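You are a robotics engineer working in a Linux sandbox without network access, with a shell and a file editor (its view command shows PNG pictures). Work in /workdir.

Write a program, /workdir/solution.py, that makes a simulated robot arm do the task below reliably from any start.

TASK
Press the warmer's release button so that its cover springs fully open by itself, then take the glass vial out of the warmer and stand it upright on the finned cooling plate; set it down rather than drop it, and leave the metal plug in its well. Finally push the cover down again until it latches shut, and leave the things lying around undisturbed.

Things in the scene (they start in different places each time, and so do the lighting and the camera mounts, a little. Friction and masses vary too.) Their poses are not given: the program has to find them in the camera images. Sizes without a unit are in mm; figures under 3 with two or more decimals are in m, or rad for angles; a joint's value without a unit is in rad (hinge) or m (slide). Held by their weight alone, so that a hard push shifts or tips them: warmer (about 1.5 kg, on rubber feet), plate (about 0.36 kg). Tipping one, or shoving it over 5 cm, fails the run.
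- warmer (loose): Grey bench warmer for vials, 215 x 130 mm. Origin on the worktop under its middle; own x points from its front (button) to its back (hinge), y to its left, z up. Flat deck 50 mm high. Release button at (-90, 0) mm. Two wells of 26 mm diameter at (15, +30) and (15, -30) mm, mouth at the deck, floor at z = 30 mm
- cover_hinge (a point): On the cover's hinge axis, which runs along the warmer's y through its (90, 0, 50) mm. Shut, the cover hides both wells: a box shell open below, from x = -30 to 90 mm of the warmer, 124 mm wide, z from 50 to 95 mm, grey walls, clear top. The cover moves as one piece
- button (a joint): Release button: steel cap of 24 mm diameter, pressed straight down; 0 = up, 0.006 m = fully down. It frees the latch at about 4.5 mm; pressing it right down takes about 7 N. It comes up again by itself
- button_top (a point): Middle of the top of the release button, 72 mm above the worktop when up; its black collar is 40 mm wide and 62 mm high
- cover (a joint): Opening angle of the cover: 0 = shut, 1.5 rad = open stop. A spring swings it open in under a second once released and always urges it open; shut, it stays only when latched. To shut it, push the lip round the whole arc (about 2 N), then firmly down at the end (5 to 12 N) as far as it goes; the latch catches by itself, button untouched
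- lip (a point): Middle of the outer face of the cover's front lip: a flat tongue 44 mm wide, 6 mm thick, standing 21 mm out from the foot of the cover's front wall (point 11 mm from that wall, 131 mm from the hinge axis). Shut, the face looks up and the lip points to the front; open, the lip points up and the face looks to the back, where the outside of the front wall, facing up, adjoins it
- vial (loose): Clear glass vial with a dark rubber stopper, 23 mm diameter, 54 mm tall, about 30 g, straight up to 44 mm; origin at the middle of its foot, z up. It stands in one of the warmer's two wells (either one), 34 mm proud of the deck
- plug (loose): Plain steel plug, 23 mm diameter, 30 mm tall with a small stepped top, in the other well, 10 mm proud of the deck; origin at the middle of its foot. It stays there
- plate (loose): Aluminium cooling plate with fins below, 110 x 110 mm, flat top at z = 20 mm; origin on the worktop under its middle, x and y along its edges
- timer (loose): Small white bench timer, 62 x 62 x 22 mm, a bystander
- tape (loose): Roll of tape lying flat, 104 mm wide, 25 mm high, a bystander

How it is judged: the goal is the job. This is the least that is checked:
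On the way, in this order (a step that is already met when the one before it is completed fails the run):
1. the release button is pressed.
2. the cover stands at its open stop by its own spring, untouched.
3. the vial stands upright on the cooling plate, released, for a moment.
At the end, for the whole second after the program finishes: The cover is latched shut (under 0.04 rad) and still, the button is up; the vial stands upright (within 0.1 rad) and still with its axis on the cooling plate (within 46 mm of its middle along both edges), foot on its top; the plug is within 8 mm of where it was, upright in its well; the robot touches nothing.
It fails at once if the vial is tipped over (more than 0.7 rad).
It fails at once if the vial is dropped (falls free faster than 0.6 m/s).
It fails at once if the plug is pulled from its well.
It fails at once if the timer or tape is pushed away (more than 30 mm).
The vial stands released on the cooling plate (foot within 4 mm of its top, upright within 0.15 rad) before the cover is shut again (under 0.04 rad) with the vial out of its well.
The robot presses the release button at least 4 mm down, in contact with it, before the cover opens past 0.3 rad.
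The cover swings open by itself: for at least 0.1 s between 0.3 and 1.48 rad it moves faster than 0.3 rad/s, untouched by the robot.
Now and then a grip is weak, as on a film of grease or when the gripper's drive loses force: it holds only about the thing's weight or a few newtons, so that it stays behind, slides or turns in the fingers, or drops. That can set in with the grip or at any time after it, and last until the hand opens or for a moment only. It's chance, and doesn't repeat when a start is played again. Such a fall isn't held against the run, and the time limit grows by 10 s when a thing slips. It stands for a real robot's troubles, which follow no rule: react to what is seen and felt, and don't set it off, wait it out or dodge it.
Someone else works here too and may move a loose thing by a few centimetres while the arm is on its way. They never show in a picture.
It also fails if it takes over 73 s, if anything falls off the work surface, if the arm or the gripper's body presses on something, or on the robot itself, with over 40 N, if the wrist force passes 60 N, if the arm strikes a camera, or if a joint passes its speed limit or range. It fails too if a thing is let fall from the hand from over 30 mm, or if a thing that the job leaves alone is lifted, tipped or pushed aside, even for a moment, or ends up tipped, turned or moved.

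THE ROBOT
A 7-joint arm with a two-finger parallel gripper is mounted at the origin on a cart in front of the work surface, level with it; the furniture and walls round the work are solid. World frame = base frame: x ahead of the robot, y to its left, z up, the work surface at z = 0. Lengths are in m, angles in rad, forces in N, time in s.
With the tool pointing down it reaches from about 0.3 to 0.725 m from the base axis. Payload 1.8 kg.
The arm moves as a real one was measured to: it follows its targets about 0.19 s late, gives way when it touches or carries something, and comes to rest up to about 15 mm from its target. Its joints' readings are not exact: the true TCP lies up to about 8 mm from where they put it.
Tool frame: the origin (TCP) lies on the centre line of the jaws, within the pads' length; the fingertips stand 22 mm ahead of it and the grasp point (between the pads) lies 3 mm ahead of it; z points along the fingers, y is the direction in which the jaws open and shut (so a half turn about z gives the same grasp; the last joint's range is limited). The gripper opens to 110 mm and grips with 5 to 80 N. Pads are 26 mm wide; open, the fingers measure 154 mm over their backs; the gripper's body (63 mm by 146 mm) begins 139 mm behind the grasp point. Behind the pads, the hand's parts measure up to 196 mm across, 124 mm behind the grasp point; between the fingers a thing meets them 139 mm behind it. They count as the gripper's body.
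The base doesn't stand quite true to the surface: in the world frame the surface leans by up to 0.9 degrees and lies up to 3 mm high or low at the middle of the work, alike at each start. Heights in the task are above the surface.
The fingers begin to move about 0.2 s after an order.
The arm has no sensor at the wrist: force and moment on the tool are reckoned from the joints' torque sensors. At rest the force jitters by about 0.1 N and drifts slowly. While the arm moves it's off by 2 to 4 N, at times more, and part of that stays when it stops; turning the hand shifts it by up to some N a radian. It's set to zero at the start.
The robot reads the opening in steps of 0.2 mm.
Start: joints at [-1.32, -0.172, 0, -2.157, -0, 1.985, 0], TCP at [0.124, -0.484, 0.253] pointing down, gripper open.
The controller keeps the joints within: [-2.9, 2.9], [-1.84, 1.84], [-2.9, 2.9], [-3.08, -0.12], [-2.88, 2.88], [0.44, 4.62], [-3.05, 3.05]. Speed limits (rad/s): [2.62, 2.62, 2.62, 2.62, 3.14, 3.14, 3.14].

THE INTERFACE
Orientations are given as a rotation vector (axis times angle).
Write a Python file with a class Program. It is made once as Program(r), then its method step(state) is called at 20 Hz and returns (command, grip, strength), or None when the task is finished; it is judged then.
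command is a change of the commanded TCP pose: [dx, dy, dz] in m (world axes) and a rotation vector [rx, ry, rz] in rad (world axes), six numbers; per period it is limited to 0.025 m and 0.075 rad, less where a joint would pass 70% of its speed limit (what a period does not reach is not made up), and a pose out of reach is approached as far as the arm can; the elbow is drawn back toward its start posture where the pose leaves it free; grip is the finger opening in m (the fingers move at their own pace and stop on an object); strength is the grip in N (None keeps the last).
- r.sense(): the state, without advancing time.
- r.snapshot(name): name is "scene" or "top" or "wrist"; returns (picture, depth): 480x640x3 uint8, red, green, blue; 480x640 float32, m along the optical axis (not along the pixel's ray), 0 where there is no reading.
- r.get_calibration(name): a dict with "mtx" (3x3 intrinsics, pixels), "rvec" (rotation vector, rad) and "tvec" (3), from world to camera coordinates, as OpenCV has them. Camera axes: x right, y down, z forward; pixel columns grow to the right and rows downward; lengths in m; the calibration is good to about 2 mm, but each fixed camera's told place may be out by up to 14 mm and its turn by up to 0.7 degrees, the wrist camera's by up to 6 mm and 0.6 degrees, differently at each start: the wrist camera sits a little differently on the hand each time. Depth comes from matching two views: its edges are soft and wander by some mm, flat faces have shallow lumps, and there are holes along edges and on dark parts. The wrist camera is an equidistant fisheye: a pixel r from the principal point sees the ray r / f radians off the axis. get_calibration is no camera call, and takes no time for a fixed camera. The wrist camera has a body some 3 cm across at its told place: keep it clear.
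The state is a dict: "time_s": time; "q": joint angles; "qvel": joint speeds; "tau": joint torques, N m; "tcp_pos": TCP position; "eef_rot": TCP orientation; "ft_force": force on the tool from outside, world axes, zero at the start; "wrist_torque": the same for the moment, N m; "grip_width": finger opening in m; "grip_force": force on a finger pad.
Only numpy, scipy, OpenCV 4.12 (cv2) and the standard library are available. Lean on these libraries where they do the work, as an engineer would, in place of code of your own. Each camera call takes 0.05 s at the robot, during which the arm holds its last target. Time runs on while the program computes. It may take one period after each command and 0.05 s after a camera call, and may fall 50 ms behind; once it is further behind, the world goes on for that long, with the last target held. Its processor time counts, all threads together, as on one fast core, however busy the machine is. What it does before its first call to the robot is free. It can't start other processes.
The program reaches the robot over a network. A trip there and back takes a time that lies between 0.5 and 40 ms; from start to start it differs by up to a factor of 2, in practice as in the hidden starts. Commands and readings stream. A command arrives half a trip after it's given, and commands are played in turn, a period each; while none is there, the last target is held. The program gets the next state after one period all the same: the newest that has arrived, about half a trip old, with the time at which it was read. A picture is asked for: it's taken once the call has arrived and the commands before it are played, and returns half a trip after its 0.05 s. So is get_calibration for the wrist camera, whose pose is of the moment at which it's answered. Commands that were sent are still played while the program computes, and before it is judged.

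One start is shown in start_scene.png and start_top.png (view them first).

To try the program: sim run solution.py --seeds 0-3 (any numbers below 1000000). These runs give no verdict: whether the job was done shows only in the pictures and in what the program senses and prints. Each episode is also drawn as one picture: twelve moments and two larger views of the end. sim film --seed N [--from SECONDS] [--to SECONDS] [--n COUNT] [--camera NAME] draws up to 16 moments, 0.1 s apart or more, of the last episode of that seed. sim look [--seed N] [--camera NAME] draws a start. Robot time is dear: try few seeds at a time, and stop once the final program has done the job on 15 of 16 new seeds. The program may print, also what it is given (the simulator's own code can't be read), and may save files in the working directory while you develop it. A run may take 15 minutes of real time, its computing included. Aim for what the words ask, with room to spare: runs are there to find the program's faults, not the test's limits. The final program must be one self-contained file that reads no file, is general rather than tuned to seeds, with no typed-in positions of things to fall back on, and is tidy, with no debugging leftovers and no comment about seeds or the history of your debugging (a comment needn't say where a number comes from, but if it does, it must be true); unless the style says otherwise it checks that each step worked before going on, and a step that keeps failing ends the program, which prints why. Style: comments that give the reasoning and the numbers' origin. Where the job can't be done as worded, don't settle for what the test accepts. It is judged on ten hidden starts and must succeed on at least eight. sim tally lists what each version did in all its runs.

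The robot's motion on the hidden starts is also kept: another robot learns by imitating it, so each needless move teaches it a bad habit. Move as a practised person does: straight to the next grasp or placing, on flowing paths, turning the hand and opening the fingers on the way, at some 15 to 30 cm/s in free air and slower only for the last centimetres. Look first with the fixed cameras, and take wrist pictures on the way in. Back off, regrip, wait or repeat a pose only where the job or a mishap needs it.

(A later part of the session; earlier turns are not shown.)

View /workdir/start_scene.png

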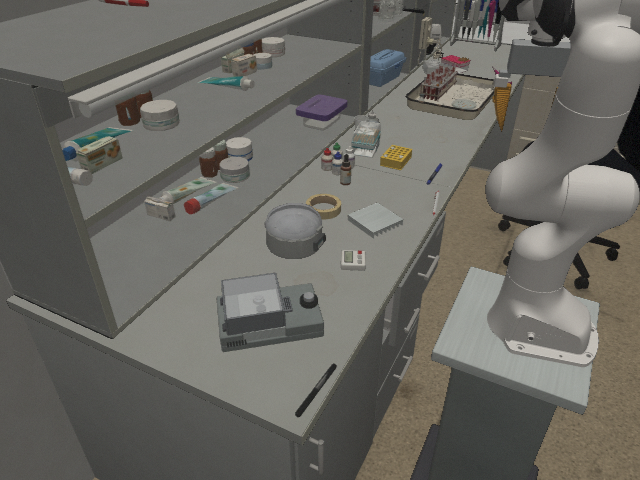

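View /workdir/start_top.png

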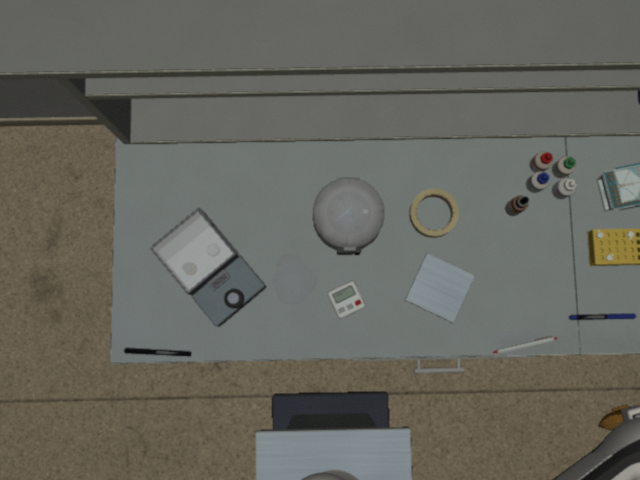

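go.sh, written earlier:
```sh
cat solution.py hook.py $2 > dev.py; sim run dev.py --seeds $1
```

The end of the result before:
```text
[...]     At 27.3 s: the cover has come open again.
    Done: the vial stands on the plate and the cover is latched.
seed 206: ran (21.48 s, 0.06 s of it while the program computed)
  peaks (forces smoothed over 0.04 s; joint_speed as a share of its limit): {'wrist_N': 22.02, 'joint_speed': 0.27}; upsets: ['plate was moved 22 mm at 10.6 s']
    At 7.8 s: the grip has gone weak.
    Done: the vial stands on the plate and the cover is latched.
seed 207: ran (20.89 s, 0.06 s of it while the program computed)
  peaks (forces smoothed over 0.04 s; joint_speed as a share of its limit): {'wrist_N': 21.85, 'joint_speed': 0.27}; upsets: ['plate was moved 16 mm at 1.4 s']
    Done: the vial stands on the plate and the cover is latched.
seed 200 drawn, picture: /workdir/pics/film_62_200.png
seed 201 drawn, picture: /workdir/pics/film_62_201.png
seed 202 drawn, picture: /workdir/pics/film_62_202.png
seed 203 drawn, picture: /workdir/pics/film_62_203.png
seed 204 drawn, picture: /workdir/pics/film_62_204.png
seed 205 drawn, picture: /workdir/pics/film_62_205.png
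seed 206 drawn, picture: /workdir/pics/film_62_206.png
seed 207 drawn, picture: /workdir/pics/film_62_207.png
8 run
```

```bash
cd /workdir && cat solution.py
```

```bash
cd /workdir && cat go.sh hook.py show.py; sim tally | tail -30
```

```text
"""Open the warmer, stand its vial on the cooling plate, and shut the warmer again.

The top camera gives the first, rough places of the warmer and the plate. Every approach is
then corrected by wrist pictures taken on the way in: they measure the thing against the hand
itself, so the errors of the joints and of the fixed cameras drop out, and a thing that somebody
has moved is noticed. Presses and the set-down end on the felt force. A vial that slips is
gripped anew, or searched for, picked up and stood upright again.

Lengths are in m. Sizes of things and of the hand come from the task description. Margins and
thresholds are chosen by hand, unless they are said to be measured.
"""
from collections import deque, namedtuple

import cv2
import numpy as np
from scipy.interpolate import BSpline
from scipy.ndimage import map_coordinates
from scipy.optimize import least_squares
from scipy.spatial.transform import Rotation

norm = np.linalg.norm
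UP = np.array([0.0, 0.0, 1.0])

# The hand. Paths are planned for the middle of the fingertips.
TIP = 0.022                          # fingertips ahead of the TCP
PAD = 0.013                          # half the pads' width
DOWN = np.diag([1.0, -1.0, -1.0])    # fingers down, jaws along a thing's y, camera on its +x side
JAWS_CLEAR = 0.052                   # 14 mm either side of the vial, and well short of the plug
GRIP_FORCE = 25.0                    # N; ample for 30 g

# The motion.
PERIOD = 0.05
CRUISE = 0.26                        # m/s in free air
ACCEL, BRAKE = 0.8, 0.5              # m/s^2; ACCEL also bounds the pull in a bend
ARM_DELAY, ARM_LAG = 0.17, 0.06      # s; dead time and time constant, matched to logged motions
# s; further lag per speed outward, sideways and upward, fitted to logged motions
EXTRA_LAG = np.array([[0.080, 0.0, -0.025], [0.0, 0.0, 0.0], [-0.022, 0.0, 0.050]])
CRASH_FORCE = 35.0                   # N, in free air; turning the hand was seen to add up to 15
TRIES = 5
BENCH_DEPTH = 0.73                   # x at which reach ends; the shelves begin just beyond

# The warmer, in its own frame.
BUTTON_X, BUTTON_Z = -0.090, 0.072
HINGE_X, DECK_Z = 0.090, 0.050
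WALL_R, LIP_R = 0.120, 0.141         # cover's front wall and the lip's edge, from the hinge
LIP_THICK = 0.006
OPEN_ANGLE = 1.5
LEAN = 0.3                           # rad; at the open lip, draws the wrist 10 cm off the shelves
WELL_X, WELL_Y, WELL_FLOOR = 0.015, 0.030, 0.030
PLATE_Z = 0.020
VIAL_HEIGHT, VIAL_WIDTH = 0.054, 0.023
GRIP_HEIGHT = 0.027                  # tips above the vial's foot: 7 mm over the deck

# Things are recognised by their level faces: middle along x, length, width, height.
Face = namedtuple("Face", "x length width z")
WARMER_SHUT = (Face(0.030, 0.120, 0.124, 0.095), Face(0.0, 0.215, 0.130, DECK_Z))
# Turned by 1.5 rad, the cover's front wall lies on top and its back wall prolongs the deck.
WARMER_OPEN = (Face(0.104, 0.045, 0.124, 0.1713), Face(0.013, 0.241, 0.130, DECK_Z))
PLATE = (Face(0.0, 0.110, 0.110, PLATE_Z),)

# Where the vial is: the middle of its foot, and the direction from there to the stopper.
Vial = namedtuple("Vial", "foot axis")


class Failure(Exception):
    """The job can't go on; the text says why."""


def about_z(angle):
    return Rotation.from_rotvec(angle * UP).as_matrix()


def turn_between(start, end):
    """Rotation vector, in world axes, that takes one rotation matrix to another."""
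    return Rotation.from_matrix(end @ start.T).as_rotvec()


def turned(R, rotvec):
    return Rotation.from_rotvec(rotvec).as_matrix() @ R


def unit(vector):
    return vector / max(norm(vector), 1e-12)


def limited(vector, length):
    return vector * min(1.0, length / max(norm(vector), 1e-12))


class Frame:
    """A pose. Calling it with local coordinates gives the point in the world."""

    def __init__(self, R, p):
        self.R, self.p = R, np.array(p, float)

    def __call__(self, x, y, z):
        return self.p + self.R @ (x, y, z)

    def local(self, points):
        return (points - self.p) @ self.R

    @property
    def yaw(self):
        return np.arctan2(self.R[1, 0], self.R[0, 0])


def tip_frame(state):
    R = Rotation.from_rotvec(state["eef_rot"]).as_matrix()
    return Frame(R, state["tcp_pos"] + TIP * R[:, 2])


# ---------------------------------------------------------------------------------- seeing

class Camera:
    """Lens model and told pose. Depth is used at every second pixel, which is fine enough."""

    def __init__(self, calibration, fisheye):
        self.focal, self.centre = calibration["mtx"][0, 0], calibration["mtx"][:2, 2]
        self.fisheye = fisheye
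        R = Rotation.from_rotvec(calibration["rvec"]).as_matrix().T
        self.pose = Frame(R, -R @ calibration["tvec"])
        v, u = np.mgrid[:480:2, :640:2]
        xy = (np.dstack([u, v]) - self.centre) / self.focal
        if fisheye:
            angle = norm(xy, axis=2, keepdims=True) + 1e-9
            xy *= np.tan(angle) / angle
        self.rays = np.dstack([xy, np.ones(u.shape)])

    def project(self, points, pose):
        q = pose.local(points)
        r = np.hypot(q[..., 0], q[..., 1]) + 1e-9
        scale = np.arctan2(r, q[..., 2]) / r if self.fisheye else 1 / q[..., 2]
        return q[..., :2] * (self.focal * scale)[..., None] + self.centre


def calibrate_mount(camera, picture, state):
    """The wrist camera's pose in the fingertip frame, from the outline of the open pads.

    Its told pose can be 6 mm out, as much as the room there is for the fingers on the lip. The
    pads' tip edges and far long edges are known lines, so the pose is shifted until they fall
    on the picture's edges. The brown fingers stand out best in the blue channel.
    """
    hand = tip_frame(state)
    told = Frame(hand.R.T @ camera.pose.R, hand.local(camera.pose.p))
    sides = state["grip_width"] / 2 * np.array([-1, 1])
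    tips = [(x, y, 0) for y in sides for x in np.linspace(-0.008, 0.008, 15)]
    flanks = [(-PAD, y, z) for y in sides for z in np.linspace(-0.072, -0.010, 25)]
    points = np.array(tips + flanks)
    outward = np.array([(0, 0, 1)] * len(tips) + [(-1, 0, 0)] * len(flanks))
    along = np.cross(outward, (0, 1, 0))
    blue = cv2.GaussianBlur(picture[..., 2].astype(np.float32), (0, 0), 0.8)

    def pose(x):
        return Frame(turned(told.R, x[3:]), told.p + x[:3])

    def misfit(x, edges, normal):
        # Pixels off the edges, and a weak pull toward the told pose.
        off = ((camera.project(points, pose(x)) - edges) * normal).sum(1)
        return np.r_[off, x[:3] / 0.006, x[3:] / 0.004]

    x = np.zeros(6)
    for reach in (16, 6, 3):
        pixels, ahead, outside = (camera.project(points + 0.001 * d, pose(x))
                                  for d in (0, along, outward))
        normal = (ahead - pixels)[:, ::-1] * (1, -1)
        normal *= (np.sign(((outside - pixels) * normal).sum(1)) / norm(normal, axis=1))[:, None]
        steps = np.arange(-reach, reach, 0.25)
        within, before, after = (
            map_coordinates(blue, (pixels[:, None] + (steps + o)[:, None] * normal[:, None]).T[::-1],
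                            order=1).T for o in (-3, -1, 1))
        rise = after - before
        if reach > 3:                # while far off, prefer edges that rise out of the dark pad
            rise /= within + 10
        edges = pixels + steps[rise.argmax(1)][:, None] * normal
        fit = least_squares(misfit, x, args=(edges, normal), loss="soft_l1", f_scale=0.5,
                            x_scale=0.003)
        x = fit.x
    if np.median(abs(fit.fun[:-6])) > 1.0:
        print("The fingers' outline is unclear; the wrist camera's told pose is used.")
        return told
    return pose(x)


class View:
    """One depth picture, as heights above the worktop seen in that same picture."""

    HIDDEN = 9.0                     # stands for the height where there is no reading, or the hand

    def __init__(self, camera, pose, snapshot, hand=None, opening=0.0):
        self.camera, self.pose, self.hand = camera, pose, hand
        picture, depth = (image[::2, ::2] for image in snapshot)
        points = (camera.rays * depth[..., None]) @ pose.R.T + pose.p
        good = depth > 0
        self.points = points[good]
        if hand is not None:
            local = hand.local(points)
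            # The hand hides what is behind it; a thing between the jaws is not part of it.
            between = (abs(local[..., 1]) < opening / 2 - 0.004) & (local[..., 2] > -0.08)
            own = good & (abs(local[..., 0]) < 0.04) & (local[..., 2] < 0.006) & ~between
            good &= cv2.dilate(own.astype(np.uint8), np.ones((7, 7))) == 0    # with its soft edge
        bench = good & (points[..., 0] > 0.25) & (points[..., 0] < BENCH_DEPTH)
        self.table = self.fit_worktop(points[bench][::7])
        local = self.table.local(points)
        self.bench, self.brightness = local[bench], picture[bench].mean(1)
        # Off the bench nothing counts as a thing: the lowest shelf is as high as the plate.
        self.height = np.where(good, local[..., 2] * bench, self.HIDDEN).astype(np.float32)

    @staticmethod
    def fit_worktop(points):
        """Plane through the low points, shedding outliers step by step."""
        points = points[abs(points[:, 2]) < 0.04]
        if len(points) < 200:
            raise Failure("the worktop is not in view")
        A, z = np.c_[points[:, :2], np.ones(len(points))], points[:, 2]
        plane = np.array([0, 0, np.median(z)])
        for band in (0.012, 0.008, 0.005, 0.004):
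            near = abs(z - A @ plane) < band
            plane = np.linalg.lstsq(A[near], z[near], rcond=None)[0]
        return Frame(turned(np.eye(3), [plane[1], -plane[0], 0]), plane[2] * UP)

    def on_table(self, point, yaw):
        x, y, _ = self.table.local(point)
        return Frame(self.table.R @ about_z(yaw), self.table(x, y, 0))

    def relief(self, frame, z, nx, ny, cell):
        """For a level grid at height z: how far above it each cell's line of sight ends.

        About 0: a face is there. Below: the camera sees through, so none is. Above: hidden.
        """
        x, y = np.meshgrid(np.arange(-nx, nx + 1) * cell, np.arange(-ny, ny + 1) * cell)
        grid = np.dstack([x, y, np.full_like(x, z)]) @ frame.R.T + frame.p
        pixels = (self.camera.project(grid, self.pose) / 2).astype(np.float32)
        return cv2.remap(self.height, pixels, None, cv2.INTER_NEAREST, borderValue=self.HIDDEN) - z

    def match(self, faces, frame, reach, turns, cell):
        """The pose near `frame` at which the faces cover most cells at their heights, fewest
        see-through cells, and end where the seen faces end. Hidden cells count for nothing."""
        rim = 0.012
        m = int(reach / cell)
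        n = m + int((max(np.hypot(abs(f.x) + f.length / 2, f.width / 2) for f in faces) + rim) / cell)
        votes = []
        for face in faces:
            above = self.relief(frame, face.z, n, n, cell)
            votes.append(np.where(above < 0.012, np.clip((above + 0.008) / 0.003, -1, 1), 0))

        def summed(image, face, margin):
            size = [2 * int(side / 2 / cell + margin / cell) + 1 for side in (face.length, face.width)]
            return cv2.boxFilter(image, -1, size, normalize=False)

        results = []
        for turn in turns:
            R, score = about_z(turn), 0
            for face, vote in zip(faces, votes):
                shift = n + R[:2, :2] @ (face.x / cell - n, -n)
                vote = cv2.warpAffine(vote, np.c_[R[:2, :2], shift], vote.shape,
                                      flags=cv2.INTER_LINEAR | cv2.WARP_INVERSE_MAP)
                present = np.maximum(vote, 0)
                score = score + summed(vote + present, face, 0) - summed(present, face, rim)
            score = cv2.GaussianBlur(score, (0, 0), 1.2)[n - m:n + m + 1, n - m:n + m + 1]
            _, best, _, (i, j) = cv2.minMaxLoc(score)
            results.append((best, turn, (i - m) * cell, (j - m) * cell))
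        _, turn, x, y = max(results)
        R = frame.R @ about_z(turn)
        return Frame(R, frame.p + R @ (x, y, 0))

    def shares(self, face, frame):
        """The shares of a face that are seen to be there, and seen to be missing."""
        cell = 0.003
        above = self.relief(Frame(frame.R, frame(face.x, 0, 0)), face.z,
                            int(face.length / 2 / cell) - 1, int(face.width / 2 / cell) - 1, cell)
        return np.mean(abs(above) < 0.008), np.mean(above < -0.008)

    def find(self, faces, guess=None):
        """Pose of the thing with these faces: near a guess, or anywhere in reach. Else None."""
        if guess is None:
            frame = self.match(faces, self.on_table(np.array([0.3, 0, 0]), 0), 0.5,
                               np.arange(-np.pi, np.pi, 0.13), 0.006)
        else:
            frame = self.on_table(guess.p, guess.yaw)
        # Coarsely over the few cm that a thing may have been moved, then finely.
        frame = self.match(faces, frame, 0.07, np.linspace(-0.3, 0.3, 13), 0.004)
        frame = self.match(faces, frame, 0.006, np.linspace(-0.04, 0.04, 9), 0.0012)
        there, missing = np.transpose([self.shares(face, frame) for face in faces])
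        return frame if there[0] > 0.4 and missing.max() < 0.2 else None

    def find_standing_vial(self, near, floor, reach):
        """A vial that stands at height `floor` near a point, by its stopper's top. Else None."""
        stopper = Face(0.0, 0.016, 0.016, floor + VIAL_HEIGHT)
        frame = self.match([stopper], self.on_table(near, 0), reach, [0], 0.002)
        local = frame.local(self.points)
        top = local[(norm(local[:, :2], axis=1) < 0.02) & (abs(local[:, 2] - stopper.z) < 0.005)]
        if len(top) < 15 or not all(0.010 < side < 0.029 for side in np.ptp(top[:, :2], axis=0)):
            return None
        return Vial(frame(*top[:, :2].mean(0), np.median(top[:, 2]) - VIAL_HEIGHT), frame.R[:, 2])

    def find_fallen_vial(self, near):
        """The vial, standing or lying on whatever it fell on; the nearest such thing. Else None.

        An opening with a 33 mm disc wipes narrow things off the height map and leaves their
        floor. Of these things the vial is told by its size and its dark stopper.
        """
        cell, size = 0.003, 400
        inside = (abs(self.bench[:, :2] - near[:2]) < cell * (size / 2 - 1)).all(1)
        points, brightness = self.bench[inside], self.brightness[inside]
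        cells = tuple(((points[:, :2] - near[:2]) / cell + size / 2).astype(int).T)
        tops = np.full((size, size), -1, np.float32)
        np.maximum.at(tops, cells, points[:, 2].astype(np.float32))
        disc = cv2.getStructuringElement(cv2.MORPH_ELLIPSE, (11, 11))
        lowest = cv2.erode(np.where(tops > -1, tops, self.HIDDEN), disc)
        floors = cv2.dilate(np.where(tops > -1, lowest, -1), disc)
        raised = cv2.morphologyEx((tops - floors > 0.014).astype(np.uint8), cv2.MORPH_CLOSE,
                                  np.ones((3, 3)))
< truncated lines 313-687 >
...se.
        start, bulge = arm.goal.p, []
        if norm(over_button(0) - start) > 0.3:
            middle = (start + over_button(0.1)) / 2
            bulge = [np.r_[unit(middle[:2]) * max(norm(middle[:2]), 0.42), middle[2]]]
        arm.opening, self.seen = 0.0, True
        yield from arm.glide(
            lambda: [*bulge, over_button(0.075), over_button(0.03), over_button(0.008)],
            attitude, end_speed=0.04, abort=lambda: not self.seen,
            events=[(left, lambda: self.see_warmer(WARMER_SHUT)) for left in (0.11, 0.025)])
        if not self.seen:
            yield from arm.rise(0.08)
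            return "the shut warmer is not seen from the hand"

        # The button bottoms at 7 N. The arm lags, so the force still grows after the stop.
        rest = arm.lift_force(8)
        yield from arm.press(-self.warmer.R[:, 2], 0.04, 0.06, lambda: arm.lift_force() - rest > 8.5)
        yield from arm.wait(0.1)
        arm.unload()
        yield from arm.glide(lambda: [over_button(0.035)], attitude, end_speed=0.1)
        for _ in range(6):           # the cover needs up to a second to get out of the way
            self.see_vial()
            if self.seen:
                return None
            yield from arm.wait(0.15)
        return "the vial is not in sight after pressing the button"

    # ------------------------------------------------------------------ moving the vial

    def move_vial(self):
        if not self.seen:
            yield from self.search()
            if self.vial_on_plate():
                return None
        if self.vial.axis[2] > 0.9:
            steps = self.pick_standing, self.carry, self.set_down
        else:
            steps = self.pick_lying, self.carry, self.turn_upright, self.set_down
        for step in steps:
            trouble = yield from step()
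            if trouble:
                self.seen = False
                return trouble
        return None

    def search(self):
        """After a mishap: let go and find the vial, still in its well or else at rest elsewhere."""
        arm = self.arm
        arm.opening = JAWS_CLEAR
        yield from arm.wait(0.45)
        self.see_vial()
        if self.seen:
            return
        yield from arm.rise(max(0.15 - arm.hand.p[2], 0.01))
        # From 0.42 m off the base and 0.2 m up, the camera sees about the bench's whole depth.
        lookouts = [np.r_[0.42 * unit(point[:2]), 0.2]
                    for point in (arm.hand.p, self.plate.p, self.warmer.p)]
        for lookout in [None, *lookouts]:
            if lookout is not None:
                yield from arm.swing(lookout, facing_out(lookout, UP))
                yield from arm.wait(0.3)
            for _ in range(8):
                before = self.vial
                view = self.see_vial(anywhere=True)
                if not self.seen:
                    break
                if norm(self.vial.foot - before.foot) < 0.004:
                    self.plate = view.find(PLATE, self.plate) or self.plate
                    return
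                yield from arm.wait(0.3)
        raise Failure("the vial is lost")

    def pick_standing(self):
        in_well = self.vial_in_well()

        def attitude():
            # In the warmer the jaws open along the row of wells, which keeps the hand off the cover.
            return self.warmer.R @ DOWN if in_well else facing_out(self.vial.foot, self.vial.axis)

        trouble = yield from self.pick(lambda: self.vial.foot + self.vial.axis * GRIP_HEIGHT,
                                       attitude, in_well)
        self.held = Vial(np.array([0, 0, GRIP_HEIGHT]), -UP)
        return trouble

    def pick_lying(self):
        up = self.plate.R[:, 2]
        if norm(self.vial.foot[:2]) > 0.68 or self.vial.foot[0] > BENCH_DEPTH - 0.08:
            raise Failure("the vial has rolled out of reach")
        # Of the two ways to hold it, take the one with the camera away from the base.
        way = np.sign(self.vial.axis[:2] @ self.vial.foot[:2])

        def attitude():
            along = way * self.vial.axis
            return np.c_[along, np.cross(up, along), up] @ DOWN

        # Grip near the middle of its straight part, the tips 3.5 mm over what it lies on.
        trouble = yield from self.pick(lambda: self.vial.foot + 0.024 * self.vial.axis - 0.008 * up,
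                                       attitude, False)
        self.held = Vial(np.array([-way * 0.024, 0, -0.008]), np.array([way, 0, 0]))
        return trouble

    def pick(self, spot, attitude, in_well):
        """Come down on `spot()` with one more look on the way, and close the fingers."""
        arm = self.arm
        start, up = arm.goal.p, -attitude()[:, 2]
        high = start[2] - spot()[2]
        if norm((start - spot())[:2]) > 0.012:
            high = max(high, 0.065)              # the tips then pass 38 mm over a standing vial
        if not in_well:
            yield from arm.swing(spot() + high * up, attitude())
        arm.opening = JAWS_CLEAR
        rest = arm.lift_force()

        def last_look():
            self.see_vial(anywhere=not in_well)
            if not in_well:          # a fallen vial may have come to rest beside something
                arm.opening = VIAL_WIDTH + 0.014

        arrived = yield from arm.glide(
            lambda: [spot() + height * up for height in (high, min(0.025, high / 2), 0)],
            attitude, speed=0.2, events=[(0.033, last_look)],
            abort=lambda: not self.seen or arm.lift_force() - rest > 9)
        if not arrived:
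            return "the way down to the vial is blocked, or the vial is out of sight"
        if in_well and not self.cover_open:
            return "the cover does not stand at its open stop"
        # The fingers start 0.2 s after the order, by when the hand has come to rest.
        yield from arm.wait(0.6, lambda: arm.within(0.007, 0.003, 0.006)
                            or arm.lift_force() - rest > 6)
        return (yield from self.grip())

    def grip(self):
        arm = self.arm
        arm.opening = 0.0
        yield from arm.wait(0.2)
        arm.hold_correction(1.0)
        firm = yield from arm.wait(0.8, self.grip_is_firm)
        if not self.holding():
            return "the fingers have missed the vial"
        return None if firm else "the grip is weak"

    def place(self, attitude, height):
        """Where the fingertips are when the held vial is at this height over the plate's middle."""
        lying = abs((attitude @ self.held.axis)[2]) < 0.5
        return (self.plate(0, 0, PLATE_Z + height + lying * VIAL_WIDTH / 2)
                - attitude @ (self.held.foot + lying * self.held.axis * VIAL_HEIGHT / 2))

    def carry(self):
        """Lift the vial straight out and bring it to just over the plate, in one curve."""
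        arm = self.arm
        grasp = arm.goal
        start, up = grasp.p, -grasp.R[:, 2]
        upright = self.held.axis[2] < -0.5
        # It passes 28 mm, the most it can slide in the pads, over the button and all else.
        level = (max(BUTTON_Z, self.tallest_between(start, self.plate.p, 0.045))
                 + 0.028 + max(self.held.foot[2], 0.004))
        top = start + up * max(level - start[2], 0.03)
        heading = limited((self.plate.p - start) * (1, 1, 0) / 2, 0.07)

        def attitude():
            # Facing outward keeps the plate in the camera's view. If the vial has turned in the
            # fingers, the hand leans against that.
            R = facing_out(self.plate.p, self.plate.R[:, 2])
            return turned(R, R[:, 1] * np.arcsin(self.held.axis[0])) if upright else R

        def route():
            end = self.place(attitude(), 0.006 if upright else 0.03)
            return [start + 0.01 * up, top, top + heading, np.r_[end[:2], max(level, end[2] + 0.03)],
                    end + 0.019 * UP, end]

        def weak_at_the_start():
            return not self.grip_is_firm() and norm(arm.hand.p - start) < 0.008

        self.seen = False
        arm.hold_correction(0.5)
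        arrived = yield from arm.glide(
            route, attitude, end_speed=0.03, abort=lambda: weak_at_the_start() or not self.holding(),
            events=[(left, lambda: self.see_plate(upright)) for left in (0.12, 0.025)])
        if not arrived:
            if weak_at_the_start():  # better to grip anew here than to lose it on the way
                arm.goal, arm.speed = grasp, 0.0
                yield from arm.wait(0.3)
                return "the grip has gone weak"
            self.vial = Vial(arm.hand.p * (1, 1, 0), self.vial.axis)
            return "the vial has slipped from the fingers"
        if not self.seen:
            raise Failure("the plate is not seen from the hand")
        return None

    def touch_down(self):
        """Lower the hand until the plate is felt.

        In motion the force reading wanders by up to 3 N, so a small force only counts once the
        hand has stalled too. A vial that slides in the pads gives neither: then the travel ends it.
        """
        arm = self.arm
        rest = arm.lift_force(6)
        yield from arm.press(-self.plate.R[:, 2], 0.035, 0.028,
                             lambda: arm.lift_force() - rest > (2.5 if arm.sinking < 0.01 else 6))
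        arm.unload()

    def let_go(self, opening):
        arm = self.arm
        self.vial = Vial(arm.hand(*self.held.foot), arm.hand.R @ self.held.axis)
        arm.opening = opening
        yield from arm.wait(1.0, lambda: arm.state["grip_width"] > VIAL_WIDTH + 0.008)

    def turn_upright(self):
        """Stand up a vial that is held lying, above the plate.

        The hand can't lie level this near the bench. So the vial is laid on the plate and gripped
        anew with the hand leaning 45 degrees over its stopper: half a turn about the fingers'
        own axis then brings it upright. The hand leans sideways, where it is best able to.
        """
        arm = self.arm
        up, outward = self.plate.R[:, 2], facing_out(self.plate.p, self.plate.R[:, 2])
        side = min((outward[:, 1], -outward[:, 1]), key=lambda d: self.tallest_between(
            self.plate.p + 0.12 * d, self.plate.p + 0.25 * d, 0.11))
        along = side * self.held.axis[0]
        across = np.cross(along, up)
        laying = np.c_[along, across, -up]
        yield from arm.swing(self.place(laying, 0.008), laying)
        yield from arm.wait(0.3)
        yield from self.touch_down()
        yield from self.let_go(VIAL_WIDTH + 0.016)       # loose, but it can't roll away

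        # The tips' low corner goes down to the plate, which puts their middle 2 mm under the vial's
        # axis, 20 mm from its foot. The arm strays while it turns, so that is done higher up.
        leaning = turned(laying, np.cross(up, side) * np.pi / 4)
        spot = self.vial.foot + 0.020 * side
        yield from arm.swing(spot + 0.008 * up, leaning, rate=0.5)
        yield from arm.wait(2.0, lambda: arm.within(0.003, 0.003, 0.003))
        yield from self.touch_down()
        trouble = yield from self.grip()
        if trouble:
            return trouble
        self.held = Vial(leaning.T @ (self.vial.foot - arm.hand.p), leaning.T @ side)

        # The half turn goes by way of the camera facing outward, clear of the last joint's limits.
        quarter = leaning[:, 2] * np.pi / 2 * np.sign(leaning[:, 1] @ outward[:, 0])
        halfway, standing = turned(leaning, quarter), turned(leaning, 2 * quarter)
        yield from arm.swing(spot + 0.035 * up, leaning)
        yield from arm.swing(spot + 0.035 * up, halfway)
        yield from arm.swing(self.place(standing, 0.02), standing)
        yield from arm.swing(self.place(standing, 0.007), standing)
        yield from arm.wait(0.3)
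        return None if self.holding() else "the vial has slipped from the fingers"

    def set_down(self):
        arm = self.arm
        yield from self.touch_down()
        yield from self.let_go(JAWS_CLEAR)
        clear, attitude = arm.goal.p + 0.05 * UP, arm.goal.R
        yield from arm.glide(lambda: [clear], lambda: attitude, end_speed=0.2)
        vial = self.look().find_standing_vial(self.vial.foot, PLATE_Z, 0.03)
        self.vial = vial or self.vial
        return None if vial and self.vial_on_plate() else "the vial is not seen standing on the plate"

    # ------------------------------------------------------------------ shutting the cover

    def shut_cover(self):
        arm = self.arm

        def at(x, z):
            return self.warmer(x, 0, z)

        def attitude(lean):
            return turned(self.warmer.R @ DOWN, -lean * self.warmer.R[:, 1])

        def prepare():
            self.see_warmer(WARMER_OPEN)
            arm.opening = 0.0

        if attitude(0)[:, 2] @ arm.goal.R[:, 2] < 0.9:     # still aslant from standing the vial up
            yield from arm.swing(arm.goal.p + 0.06 * UP, facing_out(arm.goal.p, UP))

        # The fingertips pass 30 mm over the lip's rim and come down 11 mm behind it.
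        x, z = np.add(fingertips_on_lip(OPEN_ANGLE), (0.011, 0.001))
        start = arm.goal.p
        self.seen = True
        aside = np.clip(self.warmer.local(start)[1], -0.13, 0.13)
        yield from arm.glide(
            lambda: [start + 0.07 * UP, self.warmer(x - 0.08, aside, z + 0.045),
                     at(x, z + 0.04), at(x, z + 0.012), at(x, z)],
            lambda: attitude(LEAN), events=[(0.095, prepare)], abort=lambda: not self.seen)
        if not self.seen:
            yield from arm.rise(0.04)
            return "the open cover is not seen from the hand"
        yield from arm.wait(0.6, lambda: arm.within(0.01, 0.01, 0.008))
        rest = arm.lift_force(4)
        arc = [at(*fingertips_on_lip(angle)) for angle in np.linspace(OPEN_ANGLE, 0.05, 14)]
        yield from arm.glide(lambda: arc, lambda: attitude(0), speed=0.15, end_speed=0.06)

        # The latch was measured to stick some 12 mm short of shut, up to 15 or even 27 N, and then
        # to give at once. The arm is a wound spring by then: it is wound slowly, and eased off at
        # the first drop in force, so that it does not slam the cover onto its stop.
        down = -self.warmer.R[:, 2]

        def given():
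            shut = self.warmer.local(arm.hand.p)[2] < DECK_Z + LIP_THICK + 0.004
            dropped = max(force[2] for force in arm.forces) - arm.lift_force(1) > 8
            return shut or dropped or arm.lift_force() - rest > 32

        yield from arm.press(down, 0.06, 0.04, lambda: given() or arm.lift_force(1) - rest > 6)
        yield from arm.press(down, 0.025, 0.045, given)
        arm.goal = Frame(arm.goal.R, at(fingertips_on_lip(0)[0], DECK_Z - 0.004))
        yield from arm.wait(0.2)
        yield from arm.press(down, 0.04, 0.015, lambda: arm.lift_force() - rest > 8)   # right home
        yield from arm.rise(0.06)
        self.see_warmer(WARMER_SHUT)
        return None if self.seen else "the cover has come open again"
```

```text
cat solution.py hook.py $2 > dev.py; sim run dev.py --seeds $1

import pickle, os, sys
_P=Program
class _R:
    def __init__(s,r,pics): s.r=r;s.pics=pics
    def sense(s): return s.r.sense()
    def get_calibration(s,n): return s.r.get_calibration(n)
    def snapshot(s,n):
        o=s.r.snapshot(n);s.pics.append([n,s.r.sense()['time_s'],o[0],o[1],None]);return o
class Program(_P):
    def __init__(s,r):
        s.pics=[];s.log=[];super().__init__(_R(r,s.pics))
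    def look(s):
        v=super().look();s.pics[-1][4]=(v.pose.R,v.pose.p,v.hand.R,v.hand.p);return v
    def step(s,st):
        try: o=super().step(st)
        except Exception:
            import traceback;print(traceback.format_exc());o=None
        g=s.job;names=[]
        while g is not None and getattr(g,'gi_frame',None): names.append(g.gi_code.co_name);g=g.gi_yieldfrom
        a=s.arm;F=lambda f:(f.R,f.p.copy()) if f is not None else None
        s.log.append(dict(st=st,tag='/'.join(n for n in names[2:]),goal=a.goal.p.copy(),hand=a.hand.p.copy(),err=a.error.copy(),W=F(getattr(s,'warmer',None)),P=F(getattr(s,'plate',None)),vial=s.vial and s.vial.foot,hang=s.held and s.held.foot[2],held=s.held and tuple(s.held),axis=s.vial and s.vial.axis,op=a.opening,np=len(s.pics)))
        if o is None:
            s.r.snapshot('scene')
            pickle.dump((s.log,s.pics,s.r.get_calibration('top'),s.r.get_calibration('wrist')),open(f'd/run_{os.getpid()}.pkl','wb'));print('log',os.getpid())
        return o
import pickle,sys,numpy as np
np.set_printoptions(precision=1,suppress=True,linewidth=200)
log,pics,*_=pickle.load(open(f'd/run_{sys.argv[1]}.pkl','rb'))
a,b,k=[float(x) for x in (sys.argv[2:]+[0,99,2][len(sys.argv)-2:])]
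last=0
for i,l in enumerate(log):
    s=l['st'];new=l['np']!=last;last=l['np']
    if not a<=s['time_s']<=b or (i%k and not new):continue
    R,p=l['W'];n='W'
    if np.linalg.norm(l['hand']-l['P'][1])<np.linalg.norm(l['hand']-p):R,p=l['P'];n='P'
    v=np.linalg.norm(l['hand']-log[i-1]['hand'])/(s['time_s']-log[i-1]['st']['time_s'])
    print('%.2f'%s['time_s'],l['tag'],n,(l['goal']-p)@R*1e3,(l['hand']-p)@R*1e3,'v%.2f'%v,'e',l['err'][:3]*1e3,'F',s['ft_force'],'%.1f %.1f'%(s['grip_width']*1e3,s['grip_force']),*(('PIC',p*1e3,l['vial'] is not None and (l['vial']-p)@R*1e3,l['hang'] and round(l['hang']*1e3,1)) if new else ()))
versions 1-5: 35 runs
version 6, dev.py: 2 runs, on seeds 5,8; peak wrist force 33 N, highest fall 0 mm, largest shift of a thing to be left alone 0 mm
version 7, dev.py: 1 runs, on seeds 4; peak wrist force 15 N, highest fall 75 mm, largest shift of a thing to be left alone 0 mm
version 8, dev.py: 1 runs, on seeds 4; peak wrist force 21 N, highest fall 85 mm, largest shift of a thing to be left alone 0 mm
version 9, dev.py: 1 runs, on seeds 7; peak wrist force 32 N, highest fall 72 mm, largest shift of a thing to be left alone 0 mm
version 10, dev.py: 1 runs, on seeds 9; peak wrist force 52 N, highest fall 58 mm, largest shift of a thing to be left alone 8 mm
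version 11, dev.py: 1 runs, on seeds 6; peak wrist force 32 N, highest fall 20 mm, largest shift of a thing to be left alone 0 mm
version 12, dev.py: 1 runs, on seeds 9; peak wrist force 35 N, highest fall 0 mm, largest shift of a thing to be left alone 0 mm
version 13, dev.py: 8 runs, on seeds 100-107; peak wrist force 19 N, highest fall 0 mm, largest shift of a thing to be left alone 0 mm
version 14, dev.py: 1 runs, on seeds 11; peak wrist force 17 N, highest fall 0 mm, largest shift of a thing to be left alone 0 mm
version 15, dev.py: 1 runs, on seeds 12; peak wrist force 16 N, highest fall 0 mm, largest shift of a thing to be left alone 0 mm
version 16, dev.py: 1 runs, on seeds 13; peak wrist force 17 N, highest fall 69 mm, largest shift of a thing to be left alone 4 mm
version 17, solution.py as it stands: 8 runs, on seeds 200-207; peak wrist force 22 N, highest fall 0 mm, largest shift of a thing to be left alone 0 mm
```

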